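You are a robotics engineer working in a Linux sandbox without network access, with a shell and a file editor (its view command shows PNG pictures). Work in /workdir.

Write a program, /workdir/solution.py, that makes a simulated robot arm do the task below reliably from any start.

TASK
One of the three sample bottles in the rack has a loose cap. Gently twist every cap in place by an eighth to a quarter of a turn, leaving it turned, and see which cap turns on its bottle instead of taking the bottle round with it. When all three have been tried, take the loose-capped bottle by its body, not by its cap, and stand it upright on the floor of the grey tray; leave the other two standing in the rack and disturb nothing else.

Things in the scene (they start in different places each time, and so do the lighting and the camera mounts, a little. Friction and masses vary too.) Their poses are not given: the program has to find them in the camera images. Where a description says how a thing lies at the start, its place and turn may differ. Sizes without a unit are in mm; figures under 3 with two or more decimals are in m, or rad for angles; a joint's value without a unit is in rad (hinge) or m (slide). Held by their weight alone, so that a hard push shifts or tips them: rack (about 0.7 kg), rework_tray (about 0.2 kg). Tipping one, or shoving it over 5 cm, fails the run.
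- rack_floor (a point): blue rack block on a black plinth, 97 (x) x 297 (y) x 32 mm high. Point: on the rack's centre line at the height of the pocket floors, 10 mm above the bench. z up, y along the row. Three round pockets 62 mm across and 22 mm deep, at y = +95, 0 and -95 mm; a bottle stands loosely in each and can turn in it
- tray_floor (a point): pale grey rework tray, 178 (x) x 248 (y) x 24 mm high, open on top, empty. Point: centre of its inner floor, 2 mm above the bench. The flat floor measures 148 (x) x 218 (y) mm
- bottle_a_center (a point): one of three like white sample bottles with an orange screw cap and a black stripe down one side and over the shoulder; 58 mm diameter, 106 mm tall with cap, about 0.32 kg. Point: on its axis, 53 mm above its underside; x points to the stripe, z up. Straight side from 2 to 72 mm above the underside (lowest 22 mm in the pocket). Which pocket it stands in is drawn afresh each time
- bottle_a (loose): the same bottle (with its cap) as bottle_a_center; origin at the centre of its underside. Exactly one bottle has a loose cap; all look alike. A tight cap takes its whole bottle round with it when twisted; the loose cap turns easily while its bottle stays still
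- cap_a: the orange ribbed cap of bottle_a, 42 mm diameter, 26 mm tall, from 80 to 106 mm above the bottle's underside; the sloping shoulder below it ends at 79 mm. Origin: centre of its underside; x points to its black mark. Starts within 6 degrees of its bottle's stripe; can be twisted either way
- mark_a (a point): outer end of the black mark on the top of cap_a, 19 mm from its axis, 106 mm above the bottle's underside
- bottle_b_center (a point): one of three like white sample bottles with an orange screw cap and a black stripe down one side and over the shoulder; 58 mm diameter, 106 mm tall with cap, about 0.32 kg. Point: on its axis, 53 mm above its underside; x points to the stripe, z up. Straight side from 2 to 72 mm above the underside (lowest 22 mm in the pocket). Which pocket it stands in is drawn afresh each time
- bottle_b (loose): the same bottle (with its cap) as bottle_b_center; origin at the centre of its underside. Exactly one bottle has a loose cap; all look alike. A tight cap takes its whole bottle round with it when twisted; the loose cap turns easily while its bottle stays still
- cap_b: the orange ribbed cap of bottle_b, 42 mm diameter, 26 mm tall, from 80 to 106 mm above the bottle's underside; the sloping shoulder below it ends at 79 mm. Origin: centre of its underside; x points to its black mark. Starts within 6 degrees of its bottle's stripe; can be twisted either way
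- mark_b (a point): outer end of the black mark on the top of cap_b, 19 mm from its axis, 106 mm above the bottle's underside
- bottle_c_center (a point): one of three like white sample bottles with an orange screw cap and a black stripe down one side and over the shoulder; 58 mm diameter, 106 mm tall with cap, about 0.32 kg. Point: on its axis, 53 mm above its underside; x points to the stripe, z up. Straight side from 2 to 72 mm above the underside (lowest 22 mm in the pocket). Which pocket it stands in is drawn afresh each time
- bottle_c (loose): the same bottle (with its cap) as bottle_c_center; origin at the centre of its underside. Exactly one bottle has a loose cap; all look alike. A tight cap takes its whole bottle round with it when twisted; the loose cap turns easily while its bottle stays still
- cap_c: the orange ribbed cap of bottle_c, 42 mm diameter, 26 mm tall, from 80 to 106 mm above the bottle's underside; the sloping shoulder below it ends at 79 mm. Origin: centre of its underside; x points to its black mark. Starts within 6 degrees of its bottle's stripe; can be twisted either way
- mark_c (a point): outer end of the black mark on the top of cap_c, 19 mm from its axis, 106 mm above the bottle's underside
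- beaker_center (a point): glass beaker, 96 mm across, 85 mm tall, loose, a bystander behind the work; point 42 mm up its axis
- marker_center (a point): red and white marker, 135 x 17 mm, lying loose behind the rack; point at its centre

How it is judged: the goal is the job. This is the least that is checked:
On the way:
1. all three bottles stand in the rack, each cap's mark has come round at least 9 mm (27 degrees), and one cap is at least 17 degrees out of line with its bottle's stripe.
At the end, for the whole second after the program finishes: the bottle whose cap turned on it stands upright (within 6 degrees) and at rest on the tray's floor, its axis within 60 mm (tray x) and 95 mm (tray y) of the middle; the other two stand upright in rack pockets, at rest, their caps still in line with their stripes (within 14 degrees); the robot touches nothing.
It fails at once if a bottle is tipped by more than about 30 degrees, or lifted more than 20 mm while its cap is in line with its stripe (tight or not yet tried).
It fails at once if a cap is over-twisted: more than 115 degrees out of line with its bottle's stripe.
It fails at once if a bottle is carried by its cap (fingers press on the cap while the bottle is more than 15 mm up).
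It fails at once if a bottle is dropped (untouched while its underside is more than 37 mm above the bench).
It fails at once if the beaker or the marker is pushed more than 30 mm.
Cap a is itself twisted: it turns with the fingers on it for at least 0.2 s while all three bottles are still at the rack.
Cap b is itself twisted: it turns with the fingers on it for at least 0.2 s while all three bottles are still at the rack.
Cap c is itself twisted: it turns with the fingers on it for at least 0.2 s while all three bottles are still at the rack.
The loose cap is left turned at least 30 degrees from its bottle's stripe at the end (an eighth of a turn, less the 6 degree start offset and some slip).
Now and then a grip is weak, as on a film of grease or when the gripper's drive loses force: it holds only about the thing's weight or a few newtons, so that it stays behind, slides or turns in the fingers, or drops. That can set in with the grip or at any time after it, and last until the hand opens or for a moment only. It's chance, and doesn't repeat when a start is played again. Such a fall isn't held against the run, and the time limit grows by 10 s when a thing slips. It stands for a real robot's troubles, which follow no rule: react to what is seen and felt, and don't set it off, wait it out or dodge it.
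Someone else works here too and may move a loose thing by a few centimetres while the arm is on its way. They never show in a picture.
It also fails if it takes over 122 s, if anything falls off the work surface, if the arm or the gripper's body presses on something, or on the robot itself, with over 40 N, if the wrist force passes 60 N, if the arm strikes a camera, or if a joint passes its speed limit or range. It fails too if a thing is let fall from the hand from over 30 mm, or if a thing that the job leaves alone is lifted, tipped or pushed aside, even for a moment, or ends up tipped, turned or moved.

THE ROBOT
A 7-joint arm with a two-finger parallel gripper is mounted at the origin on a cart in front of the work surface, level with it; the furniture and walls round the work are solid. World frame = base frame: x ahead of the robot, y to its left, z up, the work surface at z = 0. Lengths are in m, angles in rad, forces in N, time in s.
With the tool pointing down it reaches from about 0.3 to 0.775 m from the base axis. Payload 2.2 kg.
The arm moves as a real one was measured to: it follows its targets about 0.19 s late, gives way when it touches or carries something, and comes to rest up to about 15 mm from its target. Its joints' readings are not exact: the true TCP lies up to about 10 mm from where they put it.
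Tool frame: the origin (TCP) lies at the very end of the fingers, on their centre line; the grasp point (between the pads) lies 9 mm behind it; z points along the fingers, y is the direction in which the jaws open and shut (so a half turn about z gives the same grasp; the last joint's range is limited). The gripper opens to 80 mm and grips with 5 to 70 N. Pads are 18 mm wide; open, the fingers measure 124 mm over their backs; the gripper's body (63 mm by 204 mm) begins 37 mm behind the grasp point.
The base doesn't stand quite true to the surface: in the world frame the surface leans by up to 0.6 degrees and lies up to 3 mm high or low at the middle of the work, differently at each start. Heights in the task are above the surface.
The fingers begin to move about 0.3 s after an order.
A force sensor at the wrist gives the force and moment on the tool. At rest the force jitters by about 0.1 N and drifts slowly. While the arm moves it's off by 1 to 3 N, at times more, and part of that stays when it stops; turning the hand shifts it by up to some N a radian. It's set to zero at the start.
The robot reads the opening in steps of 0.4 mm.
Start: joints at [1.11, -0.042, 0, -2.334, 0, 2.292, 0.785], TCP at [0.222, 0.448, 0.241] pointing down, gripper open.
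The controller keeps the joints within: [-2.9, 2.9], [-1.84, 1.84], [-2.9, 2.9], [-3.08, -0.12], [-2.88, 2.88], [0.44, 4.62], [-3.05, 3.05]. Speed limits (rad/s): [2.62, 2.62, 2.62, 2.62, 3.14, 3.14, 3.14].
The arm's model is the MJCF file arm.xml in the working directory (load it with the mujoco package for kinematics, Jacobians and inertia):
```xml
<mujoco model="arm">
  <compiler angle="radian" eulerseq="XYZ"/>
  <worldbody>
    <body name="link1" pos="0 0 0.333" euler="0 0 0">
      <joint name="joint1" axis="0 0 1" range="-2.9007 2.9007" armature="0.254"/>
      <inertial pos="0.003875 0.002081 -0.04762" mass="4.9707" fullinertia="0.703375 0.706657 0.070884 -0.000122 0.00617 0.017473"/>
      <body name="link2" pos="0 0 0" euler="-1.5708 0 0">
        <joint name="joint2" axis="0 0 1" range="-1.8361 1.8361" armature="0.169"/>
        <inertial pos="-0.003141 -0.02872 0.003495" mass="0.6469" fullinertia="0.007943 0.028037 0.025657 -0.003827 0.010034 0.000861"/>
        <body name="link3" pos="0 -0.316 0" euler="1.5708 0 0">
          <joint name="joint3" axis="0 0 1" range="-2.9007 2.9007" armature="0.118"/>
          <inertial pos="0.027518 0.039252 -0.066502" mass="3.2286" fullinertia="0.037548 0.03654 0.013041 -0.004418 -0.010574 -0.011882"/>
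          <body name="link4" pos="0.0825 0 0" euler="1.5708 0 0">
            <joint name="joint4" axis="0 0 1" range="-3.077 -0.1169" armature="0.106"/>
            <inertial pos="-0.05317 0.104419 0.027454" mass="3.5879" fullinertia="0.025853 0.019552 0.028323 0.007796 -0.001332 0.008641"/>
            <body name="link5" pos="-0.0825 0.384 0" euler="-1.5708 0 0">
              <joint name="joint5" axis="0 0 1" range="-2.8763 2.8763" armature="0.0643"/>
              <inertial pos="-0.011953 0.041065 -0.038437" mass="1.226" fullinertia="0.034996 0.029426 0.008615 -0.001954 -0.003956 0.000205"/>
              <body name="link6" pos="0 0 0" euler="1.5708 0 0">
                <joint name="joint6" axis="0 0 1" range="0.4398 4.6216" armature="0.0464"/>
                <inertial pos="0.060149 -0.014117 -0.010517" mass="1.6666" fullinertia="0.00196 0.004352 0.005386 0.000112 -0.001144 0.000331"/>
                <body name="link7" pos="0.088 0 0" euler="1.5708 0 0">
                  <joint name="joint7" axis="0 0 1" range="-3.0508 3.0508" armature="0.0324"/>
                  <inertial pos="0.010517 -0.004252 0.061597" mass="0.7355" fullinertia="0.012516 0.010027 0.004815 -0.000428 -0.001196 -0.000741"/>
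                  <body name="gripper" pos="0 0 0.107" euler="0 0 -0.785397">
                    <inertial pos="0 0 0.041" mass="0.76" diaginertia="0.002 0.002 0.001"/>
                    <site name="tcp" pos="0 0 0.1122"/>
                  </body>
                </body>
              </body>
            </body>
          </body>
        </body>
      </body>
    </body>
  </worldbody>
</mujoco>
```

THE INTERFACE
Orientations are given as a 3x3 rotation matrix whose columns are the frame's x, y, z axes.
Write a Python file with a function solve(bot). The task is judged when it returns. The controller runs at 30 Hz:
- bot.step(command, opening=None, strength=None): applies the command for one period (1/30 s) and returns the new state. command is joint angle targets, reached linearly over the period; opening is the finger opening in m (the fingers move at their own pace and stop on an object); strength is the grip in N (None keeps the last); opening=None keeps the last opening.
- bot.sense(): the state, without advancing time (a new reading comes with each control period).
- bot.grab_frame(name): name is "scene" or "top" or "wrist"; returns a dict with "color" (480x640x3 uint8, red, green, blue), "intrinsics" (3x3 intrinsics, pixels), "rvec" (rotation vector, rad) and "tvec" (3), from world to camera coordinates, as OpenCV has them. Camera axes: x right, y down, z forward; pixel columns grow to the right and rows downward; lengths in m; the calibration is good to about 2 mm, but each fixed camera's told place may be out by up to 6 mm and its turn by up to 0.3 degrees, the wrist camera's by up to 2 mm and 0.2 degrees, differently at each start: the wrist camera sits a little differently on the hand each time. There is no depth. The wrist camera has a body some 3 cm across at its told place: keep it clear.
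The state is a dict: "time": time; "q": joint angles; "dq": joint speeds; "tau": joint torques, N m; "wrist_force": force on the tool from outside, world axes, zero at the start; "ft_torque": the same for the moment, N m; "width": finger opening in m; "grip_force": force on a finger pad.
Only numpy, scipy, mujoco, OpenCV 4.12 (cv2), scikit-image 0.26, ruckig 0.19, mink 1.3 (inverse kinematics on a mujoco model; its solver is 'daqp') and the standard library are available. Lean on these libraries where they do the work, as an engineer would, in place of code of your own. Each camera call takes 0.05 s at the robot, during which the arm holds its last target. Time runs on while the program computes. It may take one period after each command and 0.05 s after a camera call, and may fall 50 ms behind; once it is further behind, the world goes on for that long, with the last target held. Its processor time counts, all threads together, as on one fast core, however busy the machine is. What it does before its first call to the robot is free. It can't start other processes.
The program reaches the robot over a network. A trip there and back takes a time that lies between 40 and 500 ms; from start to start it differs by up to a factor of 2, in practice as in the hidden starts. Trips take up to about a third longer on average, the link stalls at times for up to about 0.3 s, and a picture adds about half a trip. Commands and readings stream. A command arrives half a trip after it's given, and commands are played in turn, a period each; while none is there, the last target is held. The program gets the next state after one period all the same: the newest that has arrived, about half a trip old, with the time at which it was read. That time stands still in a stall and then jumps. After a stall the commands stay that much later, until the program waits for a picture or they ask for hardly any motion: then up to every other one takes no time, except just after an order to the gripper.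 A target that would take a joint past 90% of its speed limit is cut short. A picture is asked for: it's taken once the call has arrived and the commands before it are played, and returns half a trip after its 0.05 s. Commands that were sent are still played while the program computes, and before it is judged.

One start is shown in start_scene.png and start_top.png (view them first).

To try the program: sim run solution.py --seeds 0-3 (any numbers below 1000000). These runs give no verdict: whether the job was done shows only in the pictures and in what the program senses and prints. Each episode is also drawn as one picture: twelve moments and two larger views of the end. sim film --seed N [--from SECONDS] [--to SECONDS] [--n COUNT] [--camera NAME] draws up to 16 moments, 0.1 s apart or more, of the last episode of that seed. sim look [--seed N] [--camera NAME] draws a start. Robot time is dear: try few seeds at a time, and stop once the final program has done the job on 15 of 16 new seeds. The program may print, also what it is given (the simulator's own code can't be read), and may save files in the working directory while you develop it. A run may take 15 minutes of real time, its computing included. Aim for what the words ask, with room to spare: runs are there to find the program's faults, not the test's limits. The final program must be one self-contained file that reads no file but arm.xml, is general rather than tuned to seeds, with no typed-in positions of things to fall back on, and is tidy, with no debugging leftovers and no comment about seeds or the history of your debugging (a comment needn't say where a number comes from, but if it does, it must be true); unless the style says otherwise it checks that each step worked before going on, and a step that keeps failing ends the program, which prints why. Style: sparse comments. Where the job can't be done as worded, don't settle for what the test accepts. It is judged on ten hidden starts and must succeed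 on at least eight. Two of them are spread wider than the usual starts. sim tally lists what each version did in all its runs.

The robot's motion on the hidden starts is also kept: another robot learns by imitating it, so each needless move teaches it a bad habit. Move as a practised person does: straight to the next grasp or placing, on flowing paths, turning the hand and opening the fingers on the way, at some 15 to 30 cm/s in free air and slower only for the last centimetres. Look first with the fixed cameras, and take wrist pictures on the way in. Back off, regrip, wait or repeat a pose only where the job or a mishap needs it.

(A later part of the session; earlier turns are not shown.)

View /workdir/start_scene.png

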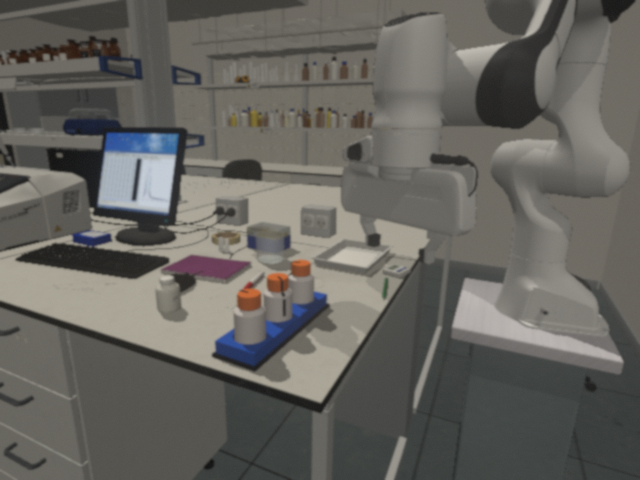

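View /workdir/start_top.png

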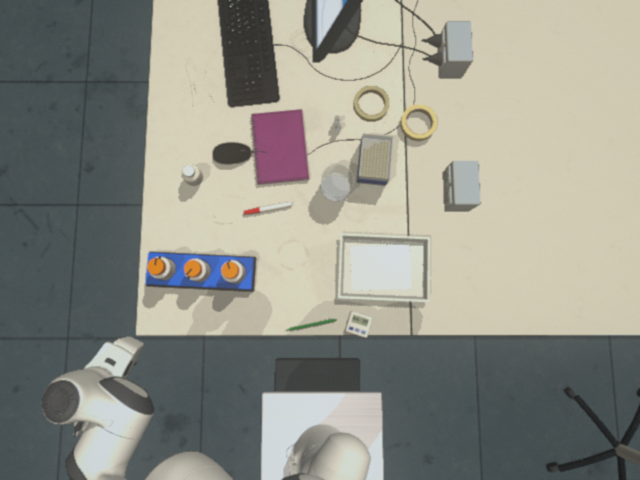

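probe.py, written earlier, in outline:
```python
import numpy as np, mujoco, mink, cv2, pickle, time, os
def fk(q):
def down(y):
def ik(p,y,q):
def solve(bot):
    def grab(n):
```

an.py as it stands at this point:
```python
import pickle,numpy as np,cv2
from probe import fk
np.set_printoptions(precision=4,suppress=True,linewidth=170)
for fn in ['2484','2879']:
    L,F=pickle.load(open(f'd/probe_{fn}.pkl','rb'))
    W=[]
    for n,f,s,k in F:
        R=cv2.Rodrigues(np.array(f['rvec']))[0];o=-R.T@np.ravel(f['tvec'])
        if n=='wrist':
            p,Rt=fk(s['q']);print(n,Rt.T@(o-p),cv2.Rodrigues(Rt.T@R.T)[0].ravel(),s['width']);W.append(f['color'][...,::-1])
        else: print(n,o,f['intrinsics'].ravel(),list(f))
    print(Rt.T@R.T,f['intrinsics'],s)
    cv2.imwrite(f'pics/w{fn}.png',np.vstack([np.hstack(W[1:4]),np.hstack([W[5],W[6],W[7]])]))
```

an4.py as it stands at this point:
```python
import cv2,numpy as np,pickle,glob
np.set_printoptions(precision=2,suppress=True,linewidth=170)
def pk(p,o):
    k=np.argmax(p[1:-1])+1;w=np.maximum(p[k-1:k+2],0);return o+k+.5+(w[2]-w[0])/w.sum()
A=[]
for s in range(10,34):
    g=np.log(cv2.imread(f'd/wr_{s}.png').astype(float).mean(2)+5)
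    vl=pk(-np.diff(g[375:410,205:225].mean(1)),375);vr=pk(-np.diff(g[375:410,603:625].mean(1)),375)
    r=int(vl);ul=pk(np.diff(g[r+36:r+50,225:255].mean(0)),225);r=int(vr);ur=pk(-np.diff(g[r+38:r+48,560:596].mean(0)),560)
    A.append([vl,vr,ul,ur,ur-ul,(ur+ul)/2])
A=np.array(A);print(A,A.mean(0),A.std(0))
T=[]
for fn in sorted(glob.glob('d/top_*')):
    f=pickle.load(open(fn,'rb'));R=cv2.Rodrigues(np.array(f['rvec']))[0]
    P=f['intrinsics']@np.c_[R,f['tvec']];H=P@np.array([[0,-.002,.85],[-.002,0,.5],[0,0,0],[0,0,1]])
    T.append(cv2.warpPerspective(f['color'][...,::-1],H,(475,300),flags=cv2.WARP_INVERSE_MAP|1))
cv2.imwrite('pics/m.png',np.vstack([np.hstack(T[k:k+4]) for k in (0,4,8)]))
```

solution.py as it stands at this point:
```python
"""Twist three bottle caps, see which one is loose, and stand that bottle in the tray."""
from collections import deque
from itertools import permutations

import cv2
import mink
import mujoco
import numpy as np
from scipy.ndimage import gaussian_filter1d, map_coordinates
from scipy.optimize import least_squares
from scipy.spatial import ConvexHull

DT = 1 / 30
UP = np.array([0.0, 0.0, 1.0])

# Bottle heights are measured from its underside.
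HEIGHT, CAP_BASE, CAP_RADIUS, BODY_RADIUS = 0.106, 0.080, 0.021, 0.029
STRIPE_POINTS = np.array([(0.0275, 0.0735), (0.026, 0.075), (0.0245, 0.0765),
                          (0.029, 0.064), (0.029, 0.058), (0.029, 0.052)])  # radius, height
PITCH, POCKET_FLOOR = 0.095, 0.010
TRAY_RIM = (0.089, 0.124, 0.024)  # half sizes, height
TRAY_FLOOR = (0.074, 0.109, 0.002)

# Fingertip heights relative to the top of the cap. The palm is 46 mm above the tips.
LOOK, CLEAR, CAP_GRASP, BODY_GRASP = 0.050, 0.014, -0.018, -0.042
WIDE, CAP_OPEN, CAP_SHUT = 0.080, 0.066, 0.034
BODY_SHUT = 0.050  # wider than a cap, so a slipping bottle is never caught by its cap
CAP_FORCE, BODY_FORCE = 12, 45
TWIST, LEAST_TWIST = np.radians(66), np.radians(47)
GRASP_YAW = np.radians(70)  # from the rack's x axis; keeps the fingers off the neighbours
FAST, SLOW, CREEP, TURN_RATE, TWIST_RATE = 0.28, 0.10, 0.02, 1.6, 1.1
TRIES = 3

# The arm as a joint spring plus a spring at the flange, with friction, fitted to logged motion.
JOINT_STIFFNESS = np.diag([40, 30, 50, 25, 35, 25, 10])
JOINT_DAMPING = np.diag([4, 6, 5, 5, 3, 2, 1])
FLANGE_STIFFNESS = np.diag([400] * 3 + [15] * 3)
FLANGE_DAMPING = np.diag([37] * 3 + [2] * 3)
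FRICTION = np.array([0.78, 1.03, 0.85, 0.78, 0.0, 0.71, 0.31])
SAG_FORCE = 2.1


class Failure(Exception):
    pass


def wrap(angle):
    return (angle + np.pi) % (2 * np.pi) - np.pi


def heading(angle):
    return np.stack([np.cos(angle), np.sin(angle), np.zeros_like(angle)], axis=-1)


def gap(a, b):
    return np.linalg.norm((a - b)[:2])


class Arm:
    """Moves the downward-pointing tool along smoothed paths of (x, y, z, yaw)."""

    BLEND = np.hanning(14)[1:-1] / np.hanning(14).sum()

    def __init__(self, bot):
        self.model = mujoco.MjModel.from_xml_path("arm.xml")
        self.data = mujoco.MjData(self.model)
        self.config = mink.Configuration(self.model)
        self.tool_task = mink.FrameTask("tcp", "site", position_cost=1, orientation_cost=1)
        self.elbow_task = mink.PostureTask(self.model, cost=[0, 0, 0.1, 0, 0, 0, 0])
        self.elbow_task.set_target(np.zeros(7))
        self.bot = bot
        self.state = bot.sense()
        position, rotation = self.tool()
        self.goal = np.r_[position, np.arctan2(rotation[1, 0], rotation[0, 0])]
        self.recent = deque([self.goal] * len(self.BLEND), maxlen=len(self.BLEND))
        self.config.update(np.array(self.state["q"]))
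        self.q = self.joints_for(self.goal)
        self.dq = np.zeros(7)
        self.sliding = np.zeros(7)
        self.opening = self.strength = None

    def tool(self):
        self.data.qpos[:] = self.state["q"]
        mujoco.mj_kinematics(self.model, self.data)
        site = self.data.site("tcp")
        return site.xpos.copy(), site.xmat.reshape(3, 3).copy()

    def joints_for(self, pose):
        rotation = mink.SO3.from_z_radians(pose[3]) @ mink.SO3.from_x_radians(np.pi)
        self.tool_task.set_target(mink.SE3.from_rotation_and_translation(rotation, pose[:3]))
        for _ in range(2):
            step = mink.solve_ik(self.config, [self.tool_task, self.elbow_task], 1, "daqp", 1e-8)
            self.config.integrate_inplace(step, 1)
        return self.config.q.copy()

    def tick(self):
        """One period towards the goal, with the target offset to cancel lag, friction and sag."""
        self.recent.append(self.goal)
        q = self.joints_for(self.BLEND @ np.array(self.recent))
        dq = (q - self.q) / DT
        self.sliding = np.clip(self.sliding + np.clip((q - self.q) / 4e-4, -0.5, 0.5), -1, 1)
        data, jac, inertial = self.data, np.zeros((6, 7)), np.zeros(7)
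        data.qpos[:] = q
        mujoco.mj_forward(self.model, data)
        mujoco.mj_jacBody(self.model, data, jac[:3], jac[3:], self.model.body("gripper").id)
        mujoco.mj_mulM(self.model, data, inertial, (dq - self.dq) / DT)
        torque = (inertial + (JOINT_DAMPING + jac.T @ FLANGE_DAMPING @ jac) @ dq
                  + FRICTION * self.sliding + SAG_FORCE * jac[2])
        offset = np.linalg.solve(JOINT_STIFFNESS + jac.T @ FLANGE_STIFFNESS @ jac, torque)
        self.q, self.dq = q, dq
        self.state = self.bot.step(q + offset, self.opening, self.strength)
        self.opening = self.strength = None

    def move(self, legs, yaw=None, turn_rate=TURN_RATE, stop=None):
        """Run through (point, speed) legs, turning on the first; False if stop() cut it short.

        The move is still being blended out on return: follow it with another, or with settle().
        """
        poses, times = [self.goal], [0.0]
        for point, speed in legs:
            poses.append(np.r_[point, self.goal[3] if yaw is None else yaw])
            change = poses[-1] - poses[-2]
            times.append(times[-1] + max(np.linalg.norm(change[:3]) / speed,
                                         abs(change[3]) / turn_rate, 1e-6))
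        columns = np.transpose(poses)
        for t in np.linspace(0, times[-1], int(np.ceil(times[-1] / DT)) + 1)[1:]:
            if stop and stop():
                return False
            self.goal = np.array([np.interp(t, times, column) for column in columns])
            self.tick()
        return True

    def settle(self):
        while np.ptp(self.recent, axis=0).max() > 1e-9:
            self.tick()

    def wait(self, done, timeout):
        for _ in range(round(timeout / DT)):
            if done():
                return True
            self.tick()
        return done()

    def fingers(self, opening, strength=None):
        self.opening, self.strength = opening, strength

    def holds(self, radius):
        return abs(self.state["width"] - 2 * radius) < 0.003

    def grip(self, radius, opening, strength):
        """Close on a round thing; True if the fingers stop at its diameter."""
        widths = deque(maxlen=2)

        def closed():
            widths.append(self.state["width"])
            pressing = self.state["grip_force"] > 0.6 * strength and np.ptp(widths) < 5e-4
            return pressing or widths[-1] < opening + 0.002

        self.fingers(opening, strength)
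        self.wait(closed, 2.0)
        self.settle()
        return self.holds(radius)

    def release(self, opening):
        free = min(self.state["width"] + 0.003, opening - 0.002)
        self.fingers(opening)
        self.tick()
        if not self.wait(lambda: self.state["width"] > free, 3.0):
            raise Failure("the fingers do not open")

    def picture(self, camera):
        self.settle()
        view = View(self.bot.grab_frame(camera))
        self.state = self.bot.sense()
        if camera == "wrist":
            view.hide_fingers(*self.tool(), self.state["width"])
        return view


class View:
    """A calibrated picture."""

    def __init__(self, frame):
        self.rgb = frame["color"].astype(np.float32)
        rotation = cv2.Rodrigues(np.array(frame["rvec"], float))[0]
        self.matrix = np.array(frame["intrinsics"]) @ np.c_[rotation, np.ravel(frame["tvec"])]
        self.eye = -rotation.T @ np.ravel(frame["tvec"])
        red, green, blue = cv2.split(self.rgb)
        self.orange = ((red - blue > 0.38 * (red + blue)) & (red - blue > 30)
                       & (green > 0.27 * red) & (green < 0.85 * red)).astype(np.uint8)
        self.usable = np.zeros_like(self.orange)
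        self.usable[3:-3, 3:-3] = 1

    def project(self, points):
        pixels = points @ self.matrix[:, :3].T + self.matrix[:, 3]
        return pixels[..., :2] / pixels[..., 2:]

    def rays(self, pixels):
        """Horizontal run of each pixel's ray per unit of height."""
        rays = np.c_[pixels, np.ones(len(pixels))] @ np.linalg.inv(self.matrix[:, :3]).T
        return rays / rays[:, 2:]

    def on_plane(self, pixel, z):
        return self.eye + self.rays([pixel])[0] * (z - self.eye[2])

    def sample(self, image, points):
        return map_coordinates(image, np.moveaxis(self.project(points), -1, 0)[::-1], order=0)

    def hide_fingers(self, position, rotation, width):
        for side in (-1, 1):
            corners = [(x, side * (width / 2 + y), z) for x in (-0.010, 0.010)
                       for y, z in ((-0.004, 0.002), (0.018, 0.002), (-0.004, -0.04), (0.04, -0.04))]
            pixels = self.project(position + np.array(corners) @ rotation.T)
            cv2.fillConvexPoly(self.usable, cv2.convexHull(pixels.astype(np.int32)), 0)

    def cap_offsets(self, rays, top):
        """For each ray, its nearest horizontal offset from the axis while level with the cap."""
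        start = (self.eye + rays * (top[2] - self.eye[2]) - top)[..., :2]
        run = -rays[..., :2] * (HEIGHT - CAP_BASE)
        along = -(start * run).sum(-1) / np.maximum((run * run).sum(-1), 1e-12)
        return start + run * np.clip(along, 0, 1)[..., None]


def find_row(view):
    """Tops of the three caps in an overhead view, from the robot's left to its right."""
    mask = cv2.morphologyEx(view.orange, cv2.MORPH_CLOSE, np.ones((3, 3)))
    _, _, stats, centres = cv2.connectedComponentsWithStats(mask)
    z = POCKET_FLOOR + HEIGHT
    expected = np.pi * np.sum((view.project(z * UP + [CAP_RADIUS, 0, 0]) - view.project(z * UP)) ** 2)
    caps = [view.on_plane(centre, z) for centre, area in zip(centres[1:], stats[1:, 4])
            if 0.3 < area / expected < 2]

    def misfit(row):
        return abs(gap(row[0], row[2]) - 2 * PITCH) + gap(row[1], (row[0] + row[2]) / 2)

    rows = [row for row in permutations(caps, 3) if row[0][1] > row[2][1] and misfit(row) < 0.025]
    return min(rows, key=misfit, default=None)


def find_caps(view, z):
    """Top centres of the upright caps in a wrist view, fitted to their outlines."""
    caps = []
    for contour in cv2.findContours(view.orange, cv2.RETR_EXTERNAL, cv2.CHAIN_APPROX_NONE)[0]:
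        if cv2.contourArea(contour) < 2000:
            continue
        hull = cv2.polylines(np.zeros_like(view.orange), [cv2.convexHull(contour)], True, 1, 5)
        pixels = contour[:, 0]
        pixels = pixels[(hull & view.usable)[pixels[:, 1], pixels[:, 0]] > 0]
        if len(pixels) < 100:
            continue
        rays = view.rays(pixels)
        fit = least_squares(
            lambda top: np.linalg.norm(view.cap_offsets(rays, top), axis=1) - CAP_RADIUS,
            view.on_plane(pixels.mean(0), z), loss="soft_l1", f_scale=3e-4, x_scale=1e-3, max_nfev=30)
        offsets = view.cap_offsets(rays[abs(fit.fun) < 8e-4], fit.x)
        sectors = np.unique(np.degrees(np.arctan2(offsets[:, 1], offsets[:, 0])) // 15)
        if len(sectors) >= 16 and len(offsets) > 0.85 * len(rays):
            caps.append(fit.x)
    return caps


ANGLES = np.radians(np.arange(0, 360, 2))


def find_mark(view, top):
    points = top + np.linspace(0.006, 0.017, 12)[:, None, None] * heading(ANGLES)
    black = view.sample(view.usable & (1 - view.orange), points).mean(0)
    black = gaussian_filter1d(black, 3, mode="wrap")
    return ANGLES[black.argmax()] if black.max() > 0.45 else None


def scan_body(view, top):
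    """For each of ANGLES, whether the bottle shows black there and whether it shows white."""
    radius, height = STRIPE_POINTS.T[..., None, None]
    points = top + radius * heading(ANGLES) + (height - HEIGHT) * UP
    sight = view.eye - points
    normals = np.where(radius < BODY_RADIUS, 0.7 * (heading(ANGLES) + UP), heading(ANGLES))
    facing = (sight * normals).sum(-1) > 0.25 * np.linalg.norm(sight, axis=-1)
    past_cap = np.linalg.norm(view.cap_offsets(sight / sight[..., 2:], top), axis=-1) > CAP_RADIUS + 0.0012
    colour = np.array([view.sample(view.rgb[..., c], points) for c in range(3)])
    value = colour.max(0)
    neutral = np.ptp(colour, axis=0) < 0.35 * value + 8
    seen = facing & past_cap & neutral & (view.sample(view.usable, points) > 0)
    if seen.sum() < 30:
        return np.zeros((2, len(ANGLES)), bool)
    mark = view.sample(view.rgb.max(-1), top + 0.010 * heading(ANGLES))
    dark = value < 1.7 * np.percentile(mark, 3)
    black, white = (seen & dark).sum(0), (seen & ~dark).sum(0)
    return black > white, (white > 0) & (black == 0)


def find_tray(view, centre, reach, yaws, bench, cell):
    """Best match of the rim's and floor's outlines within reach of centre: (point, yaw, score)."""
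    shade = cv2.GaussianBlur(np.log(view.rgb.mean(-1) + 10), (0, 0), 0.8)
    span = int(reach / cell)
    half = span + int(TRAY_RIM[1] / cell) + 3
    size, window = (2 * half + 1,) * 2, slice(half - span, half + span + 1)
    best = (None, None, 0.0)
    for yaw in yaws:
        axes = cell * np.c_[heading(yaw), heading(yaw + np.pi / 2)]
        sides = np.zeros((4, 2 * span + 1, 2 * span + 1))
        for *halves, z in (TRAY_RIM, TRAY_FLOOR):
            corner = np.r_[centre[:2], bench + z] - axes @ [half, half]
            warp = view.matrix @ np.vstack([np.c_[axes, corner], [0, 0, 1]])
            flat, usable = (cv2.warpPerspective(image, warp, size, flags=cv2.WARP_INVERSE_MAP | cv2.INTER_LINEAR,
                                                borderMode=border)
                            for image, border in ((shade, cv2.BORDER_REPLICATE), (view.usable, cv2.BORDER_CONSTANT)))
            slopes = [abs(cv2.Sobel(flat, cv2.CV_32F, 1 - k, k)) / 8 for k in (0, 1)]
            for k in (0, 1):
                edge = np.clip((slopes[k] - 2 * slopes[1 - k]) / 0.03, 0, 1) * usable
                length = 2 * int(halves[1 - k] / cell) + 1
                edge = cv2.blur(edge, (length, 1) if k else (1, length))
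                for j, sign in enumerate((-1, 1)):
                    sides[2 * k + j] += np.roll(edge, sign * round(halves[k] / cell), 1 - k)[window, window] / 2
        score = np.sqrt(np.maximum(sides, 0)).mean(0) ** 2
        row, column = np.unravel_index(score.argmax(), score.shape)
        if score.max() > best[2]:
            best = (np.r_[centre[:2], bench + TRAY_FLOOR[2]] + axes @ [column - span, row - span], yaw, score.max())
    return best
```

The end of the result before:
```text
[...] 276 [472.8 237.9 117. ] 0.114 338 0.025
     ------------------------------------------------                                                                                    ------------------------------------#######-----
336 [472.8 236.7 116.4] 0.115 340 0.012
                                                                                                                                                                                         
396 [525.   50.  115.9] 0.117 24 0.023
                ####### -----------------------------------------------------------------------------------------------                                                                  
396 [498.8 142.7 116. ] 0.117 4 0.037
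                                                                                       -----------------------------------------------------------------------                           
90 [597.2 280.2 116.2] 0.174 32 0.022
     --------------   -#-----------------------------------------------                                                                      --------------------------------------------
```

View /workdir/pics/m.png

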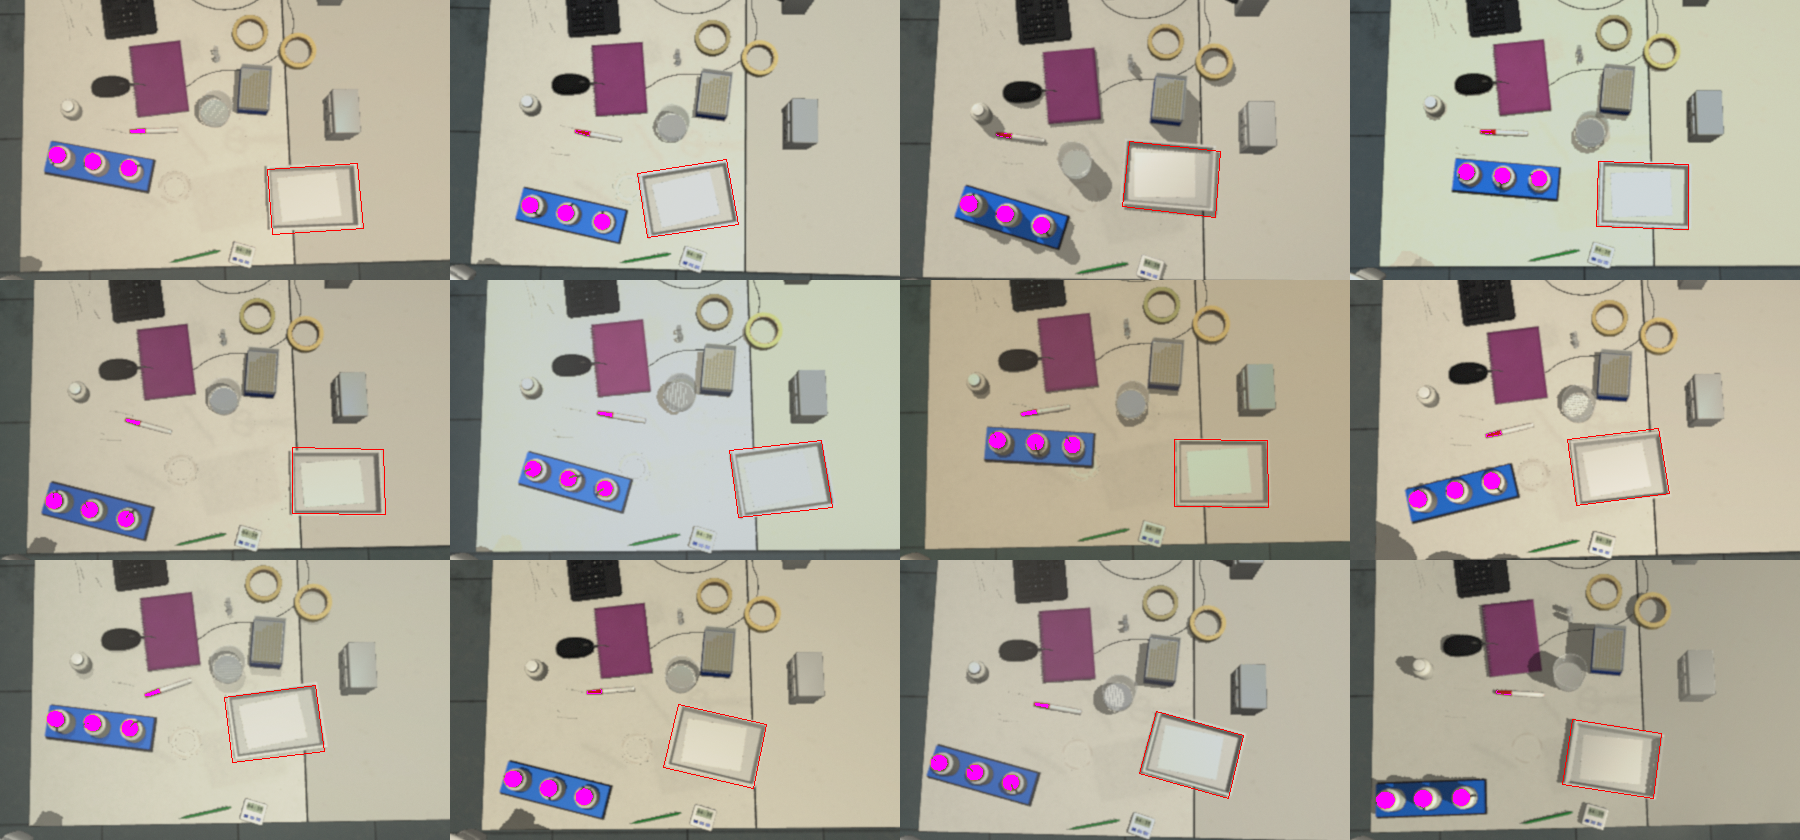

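```bash
cd /workdir; cat > an6.py <<'E'
import pickle,glob,time
from solution import *
from probe import fk
T=[]
for fn in ['2484','2879']:
    L,F=pickle.load(open(f'd/probe_{fn}.pkl','rb'))
    for n,f,s,k in F:
        if n!='wrist' or k not in(90,276,336,150,216,210) and len(T)%3==0 and k==0:continue
        v=View(f);v.hide_fingers(*fk(s['q']),s['width'])
        im=(255*(f['color'][...,::-1]/255.)**.7).astype('u1');im[v.usable==0]//=2
        cv2.drawContours(im,cv2.findContours(v.orange,cv2.RETR_LIST,1)[0],-1,(0,255,0))
        for c in find_caps(v,.116):
            r,h=STRIPE_POINTS.T[...,None,None]
            for u in v.project(c+r*heading(ANGLES[::3])+(h-HEIGHT)*UP).reshape(-1,2):cv2.circle(im,tuple(int(x) for x in u.round()),0,(0,0,255))
        cv2.putText(im,str(k),(10,30),0,1,(0,0,255));T.append(im)
T=[T[i] for i in (0,1,2,7,8,9)]
cv2.imwrite('pics/m.png',np.vstack([np.hstack(T[k:k+3]) for k in (0,3)]))
E
python an6.py
```

View /workdir/pics/m.png

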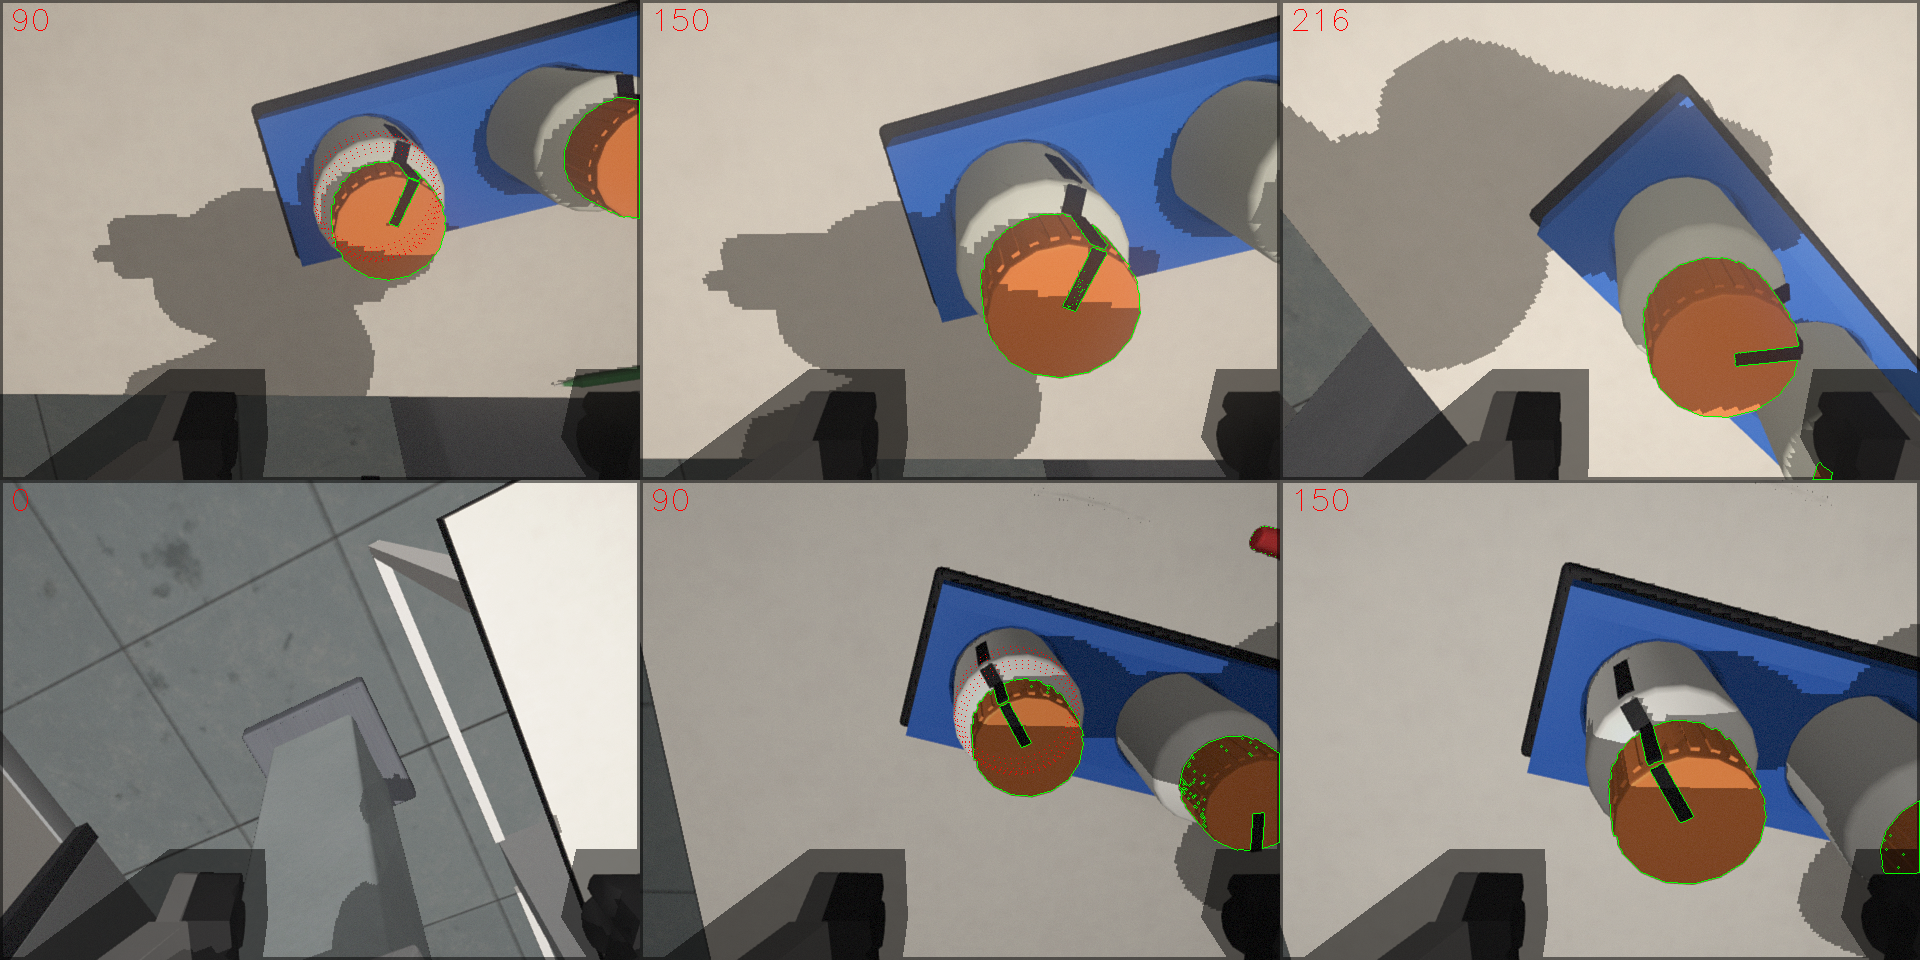

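```bash
cd /workdir; sed -i 's/green > 0.27 \* red/green > 0.2 * red/' solution.py; cat > an7.py <<'E'
import pickle,glob,time
from solution import *
from probe import fk
np.set_printoptions(precision=1,suppress=True,linewidth=250)
T=[]
for fn in ['2484','2879']:
    L,F=pickle.load(open(f'd/probe_{fn}.pkl','rb'))
    for n,f,s,k in F:
        if n!='wrist':continue
        view=v=View(f);v.hide_fingers(*fk(s['q']),s['width'])
        for contour in cv2.findContours(view.orange, cv2.RETR_EXTERNAL, cv2.CHAIN_APPROX_NONE)[0]:
            if cv2.contourArea(contour) < 9000: continue
            hull = cv2.polylines(np.zeros_like(view.orange), [cv2.convexHull(contour)], True, 1, 5)
            pixels = contour[:, 0]
            pixels = pixels[(hull & view.usable)[pixels[:, 1], pixels[:, 0]] > 0]
            rays = view.rays(pixels)
            fit = least_squares(lambda top: 1e3*(np.linalg.norm(view.cap_offsets(rays, top), axis=1) - CAP_RADIUS),view.on_plane(pixels.mean(0), .11), loss="soft_l1", f_scale=.3, x_scale=1e-3)
            o=view.cap_offsets(rays,fit.x);e=v.eye-fit.x;a=np.degrees(np.arctan2(o[:,1],o[:,0])-np.arctan2(e[1],e[0]))%360//20
            print(k,fit.x*1e3,fit.nfev,np.array([np.median(fit.fun[a==i]) if (a==i).any() else 9 for i in range(18)]))
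            R,Z=np.meshgrid(0,0)
            prof=np.r_[[(.029,z) for z in np.arange(.03,.072,.001)],[(.029-u*.008,.072+u*.007) for u in np.linspace(0,1,22)]]
            P=fit.x+prof[:,0,None,None]*heading(np.radians(np.arange(-130,130))+np.arctan2(e[1],e[0]))+(prof[:,1,None,None]-HEIGHT)*UP
            T.append(np.dstack([v.sample(v.rgb[...,c],P) for c in (2,1,0)])[::-1].astype('u1'))
            if k in(150,216):print('   ',T[-1][14].max(-1)[::4].astype(int))
T=T[:len(T)//2*2];cv2.imwrite('pics/m.png',cv2.resize(np.vstack([np.hstack(T[k:k+2]) for k in range(0,len(T),2)]),None,fx=2.5,fy=2.5))
E
python an7.py
```

View /workdir/pics/m.png

```text
90 [475.4 239.1 115.3] 12 [-0.5 -0.4 -0.2  0.7  0.3 -0.1 -0.1 -0.1 -0.1 -0.1 -0.2 -0.1  0.1  0.1  0.6 -0.8 -0.4 -0.5]
150 [474.7 239.6 116.5] 14 [-0.5 -0.3 -0.1  0.8  0.1 -0.  -0.1 -0.2 -0.2 -0.1 -0.1 -0.1 -0.1  0.1  0.8 -0.8 -0.4 -0.5]
    [214 217 217 218 218 100  96 193 192 194 194 192 194 196 194 195 196 194 197 194  81  39  43  39 199 195 196 196 195 194 194 195 189 190 187 186 184 184 181 181 181 179 177 179 175 177 165  99  95  97  96  95 100  95  95  94  97  96  97  89  78 113
 113 114 115]
216 [474.  235.9 116.3] 13 [-0.3 -0.4 -0.   0.9 -0.  -0.3 -0.2 -0.1 -0.1  0.  -0.  -0.  -0.4 -0.1  0.9 -0.1 -0.4 -0.4]
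    [129 126 132 132  99  97  32  35  42 119 119 122 121 117 115 117 119 118 119 121 124 124 121 125 124 127 127 123 123 124 123 123 125 124 125 123 122 123 121 118 125 120 118 117 122 116 120 116 121 116 116 116 116 117 116 116 111 114 110 109 110  92
 133 134 133]
276 [498.7 142.8 116.2] 12 [-0.4 -0.3 -0.   0.9  0.  -0.3 -0.2 -0.1 -0.1 -0.1  0.1 -0.1 -0.1  0.1  0.6 -0.1 -0.3 -0.3]
276 [472.8 237.9 117. ] 11 [-0.7 -0.5  0.3  0.2  0.  -0.2 -0.1 -0.1  0.   0.1  0.1 -0.  -0.1 -0.2  0.2  0.5  0.2 -0.7]
336 [499.6 141.8 116.5] 11 [-0.3 -0.3 -0.1  0.7 -0.  -0.3 -0.  -0.1 -0.2  0.  -0.  -0.  -0.4 -0.   0.9 -0.1 -0.3 -0.4]
336 [472.8 236.7 116.4] 13 [-0.1  0.1 -0.3  0.1 -0.2  9.   9.   9.   9.   9.   9.  -0.   0.   0.  -0.1 -0.   0.1 -0. ]
396 [525.   50.  115.9] 12 [-0.2 -0.1  0.2  0.7  9.   9.   0.1  0.  -0.  -0.1 -0.2 -0.3 -0.4 -0.   0.8 -0.2 -0.2 -0.3]
396 [498.8 142.7 116. ] 13 [-0.4  0.1  0.4  0.6 -0.1 -0.2 -0.2 -0.2 -0.1  0.1  0.1  0.2  9.   9.   9.   0.1 -0.1 -0.4]
90 [597.2 280.2 116.3] 12 [-1.  -0.3  0.1  0.6  0.2  0.  -0.1 -0.1 -0.1 -0.1 -0.  -0.1 -0.2  0.2  0.8  0.1 -0.2 -0.4]
150 [596.4 281.1 117.8] 15 [-0.8 -0.3 -0.   0.9  0.1 -0.1 -0.1 -0.1 -0.1 -0.1  0.  -0.  -0.1  0.1  0.9 -0.  -0.3 -0.4]
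    [ 95  92 191 192  77  94  78  81  79  85  83  84  85  91  88  85  87  89  95 160 167 166 169 173 176 178 177 184 182 186 189 191 193 196  29  18  22  21 200 203 206 204 200 203  85  88  87  84  86  85  84  84  82  79  75  78  78  75  78  68  96  54
  97  93  92]
216 [597.7 277.8 118.1] 14 [-0.4 -0.3 -0.1  0.9  0.3  0.1 -0.1 -0.2 -0.2 -0.1  0.  -0.1 -0.3  0.   0.8 -0.3 -0.2 -0.5]
    [162 161 163 148 131  75 137 135 138 141 142 144 146 150 150 154 156 159  30  13  11  11 171 167 169 167 175 176 174 174 175 178 180 177 181 175 178 177 174 171 168 171 169 165 165 163 161 156 156 153 150 149 147 144 140 137 134 134 131 126 160 131
 162 162 164]
276 [572.6 185.4 116.7] 15 [-0.5 -0.4 -0.1  0.9  0.2 -0.2 -0.1 -0.1 -0.2 -0.1 -0.1 -0.  -0.1  0.1  1.  -0.  -0.3 -0.4]
276 [596.9 280.2 117.6] 13 [ -0.   -0.2   0.2  -0.    0.   -0.2   9.  -15.9   9.  -18.    9.    9.    9.   -0.1   0.2  -0.1  -0.1   0.2]
336 [574.2 184.9 116.8] 13 [-0.5 -0.3 -0.1  1.1 -0.1  0.  -0.1 -0.  -0.2 -0.1 -0.1 -0.1 -0.2  0.   0.9 -0.  -0.2 -0.4]
336 [598.5 279.4 116.4] 13 [ -0.4   0.1   0.2   0.6  -0.2  -0.3  -0.3  -0.1   0.2  -5.1   9.  -17.2   9.    9.    9.    9.    0.1  -0.2]
396 [551.9  92.9 115.7] 12 [-0.4 -0.2 -0.3  1.   9.   9.   9.   0.  -0.2 -0.1 -0.1 -0.1 -0.1  0.1  0.9 -0.1 -0.2 -0.4]
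396 [572.4 186.7 123.8] 15 [  0.1   0.   -0.4   0.1   9.    9.    9.    9.    9.    9.    9.    9.    9.  -18.   -0.    0.1   0.1  -0.1]
```

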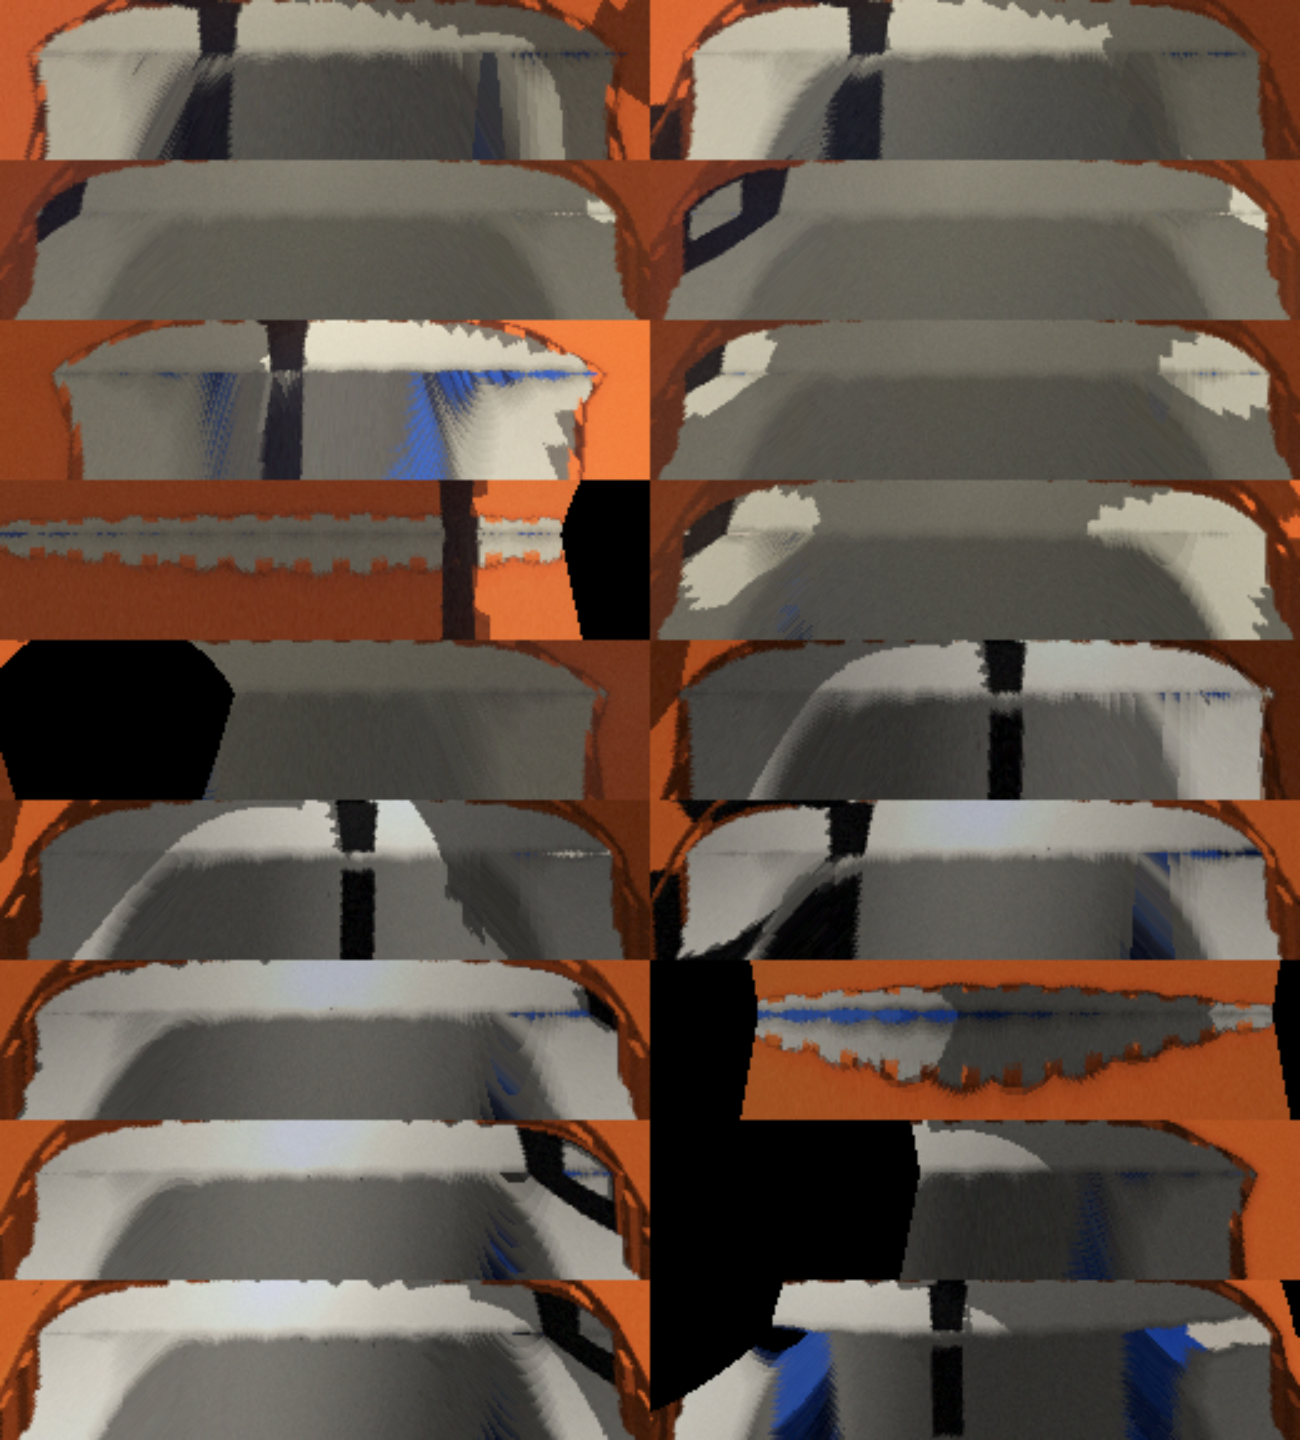

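```bash
cd /workdir; cat > an8.py <<'E'
import pickle,glob,time
from solution import *
from probe import fk
np.set_printoptions(precision=2,suppress=True,linewidth=250)
O=[]
for si,fn in enumerate(['2484','2879']):
    L,F=pickle.load(open(f'd/probe_{fn}.pkl','rb'))
    for n,f,s,k in F:
        if n!='wrist' or k==0:continue
        view=v=View(f);v.hide_fingers(*fk(s['q']),s['width'])
        if k==150 and si==0: cv2.imwrite('pics/m.png',cv2.resize(f['color'][170:400,310:530,::-1],None,fx=4,fy=4,interpolation=0))
        for contour in cv2.findContours(view.orange, cv2.RETR_EXTERNAL, cv2.CHAIN_APPROX_NONE)[0]:
            if cv2.contourArea(contour) < 9000: continue
            hull = cv2.polylines(np.zeros_like(view.orange), [cv2.convexHull(contour)], True, 1, 5)
            pixels = contour[:, 0]
            pixels = pixels[(hull & view.usable)[pixels[:, 1], pixels[:, 0]] > 0]
            c=view.on_plane(pixels.mean(0), .11)
            O.append(((si,round((c[1]-[.238,.28][si])/.095),0 if k<200 else 1 if k<300 else k),k,v,view.rays(pixels),c))
def cyl(v,rays,top,r,a,b):
    start=(v.eye+rays*(top[2]-a-v.eye[2])-top)[:,:2];run=-rays[:,:2]*(b-a)
    t=np.clip(-(start*run).sum(-1)/(run*run).sum(-1),0,1)
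    return np.linalg.norm(start+run*t[:,None],axis=1)-r
def rs(v,rays,top,m):
    m=m*1e-3;return 1e3*np.minimum(cyl(v,rays,top,m[0],0,m[4]),cyl(v,rays,top,m[1],m[2],m[3]))
for use in [(90,150),(216,276),(90,150,216,276)]:
    P=[o for o in O if o[1] in use and sum(p[0]==o[0] for p in O)>1];G=sorted({o[0] for o in P})
    x0=np.r_[20.7,21.4,2,24,26,np.ravel([[o[4]*1e3 for o in P if o[0]==g][0] for g in G])]
    r=least_squares(lambda x:np.concatenate([rs(o[2],o[3],x[5+3*G.index(o[0]):][:3]*1e-3,x[:5]) for o in P]),x0,loss='cauchy',f_scale=.4)
    print(use,r.x,np.median(abs(r.fun)))
m=r.x[:5]
for o in O:
    r=least_squares(lambda x:rs(o[2],o[3],x*1e-3,m),o[4]*1e3,loss='soft_l1',f_scale=.3);print(o[:2],r.x,np.median(abs(r.fun)).round(2),(abs(r.fun)<.8).mean().round(2))
E
python an8.py
```

View /workdir/pics/m.png

```text
(90, 150) [ 20.14  21.13   3.15  21.69   4.7  476.88 240.35 120.25 599.19 281.83 121.91] 0.2564770310278207
(216, 276) [ 21.    20.24   9.16  24.36  18.4  473.73 237.93 118.25 597.73 280.51 120.68] 0.27120391177888614
(90, 150, 216, 276) [ 20.98  20.01   4.    24.26  20.35 476.96 240.39 119.12 473.68 237.95 118.25 599.15 281.77 120.75 597.78 280.62 120.76] 0.2762001683258245
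((0, 0, 0), 90) [477.   239.93 118.29] 0.2 0.99
((0, 0, 0), 150) [476.78 240.58 119.05] 0.2 1.0
((0, 0, 1), 216) [474.29 239.08 119.47] 0.22 0.99
((0, -1, 1), 276) [499.06 146.03 119.14] 0.21 1.0
((0, 0, 1), 276) [473.28 237.88 117.77] 0.2 1.0
((0, -1, 336), 336) [498.75 145.03 119.61] 0.18 0.98
((0, 0, 336), 336) [472.76 236.67 116.53] 0.24 1.0
((0, -2, 396), 396) [522.25  52.68 119.51] 0.18 0.99
((0, -1, 396), 396) [497.68 142.36 117.9 ] 0.21 1.0
((1, 0, 0), 90) [599.16 280.98 119.59] 0.19 0.99
((1, 0, 0), 150) [598.88 282.   120.57] 0.2 0.99
((1, 0, 1), 216) [598.09 280.66 120.82] 0.21 1.0
((1, -1, 1), 276) [573.32 188.51 119.7 ] 0.21 0.99
((1, 0, 1), 276) [596.85 280.2  117.7 ] 0.25 0.99
((1, -1, 336), 336) [573.49 187.92 119.76] 0.23 0.99
((1, 0, 336), 336) [597.14 279.66 119.05] 0.25 0.99
((1, -2, 396), 396) [549.84  95.22 118.89] 0.18 1.0
((1, -1, 396), 396) [571.82 186.6  120.9 ] 0.13 0.98
```

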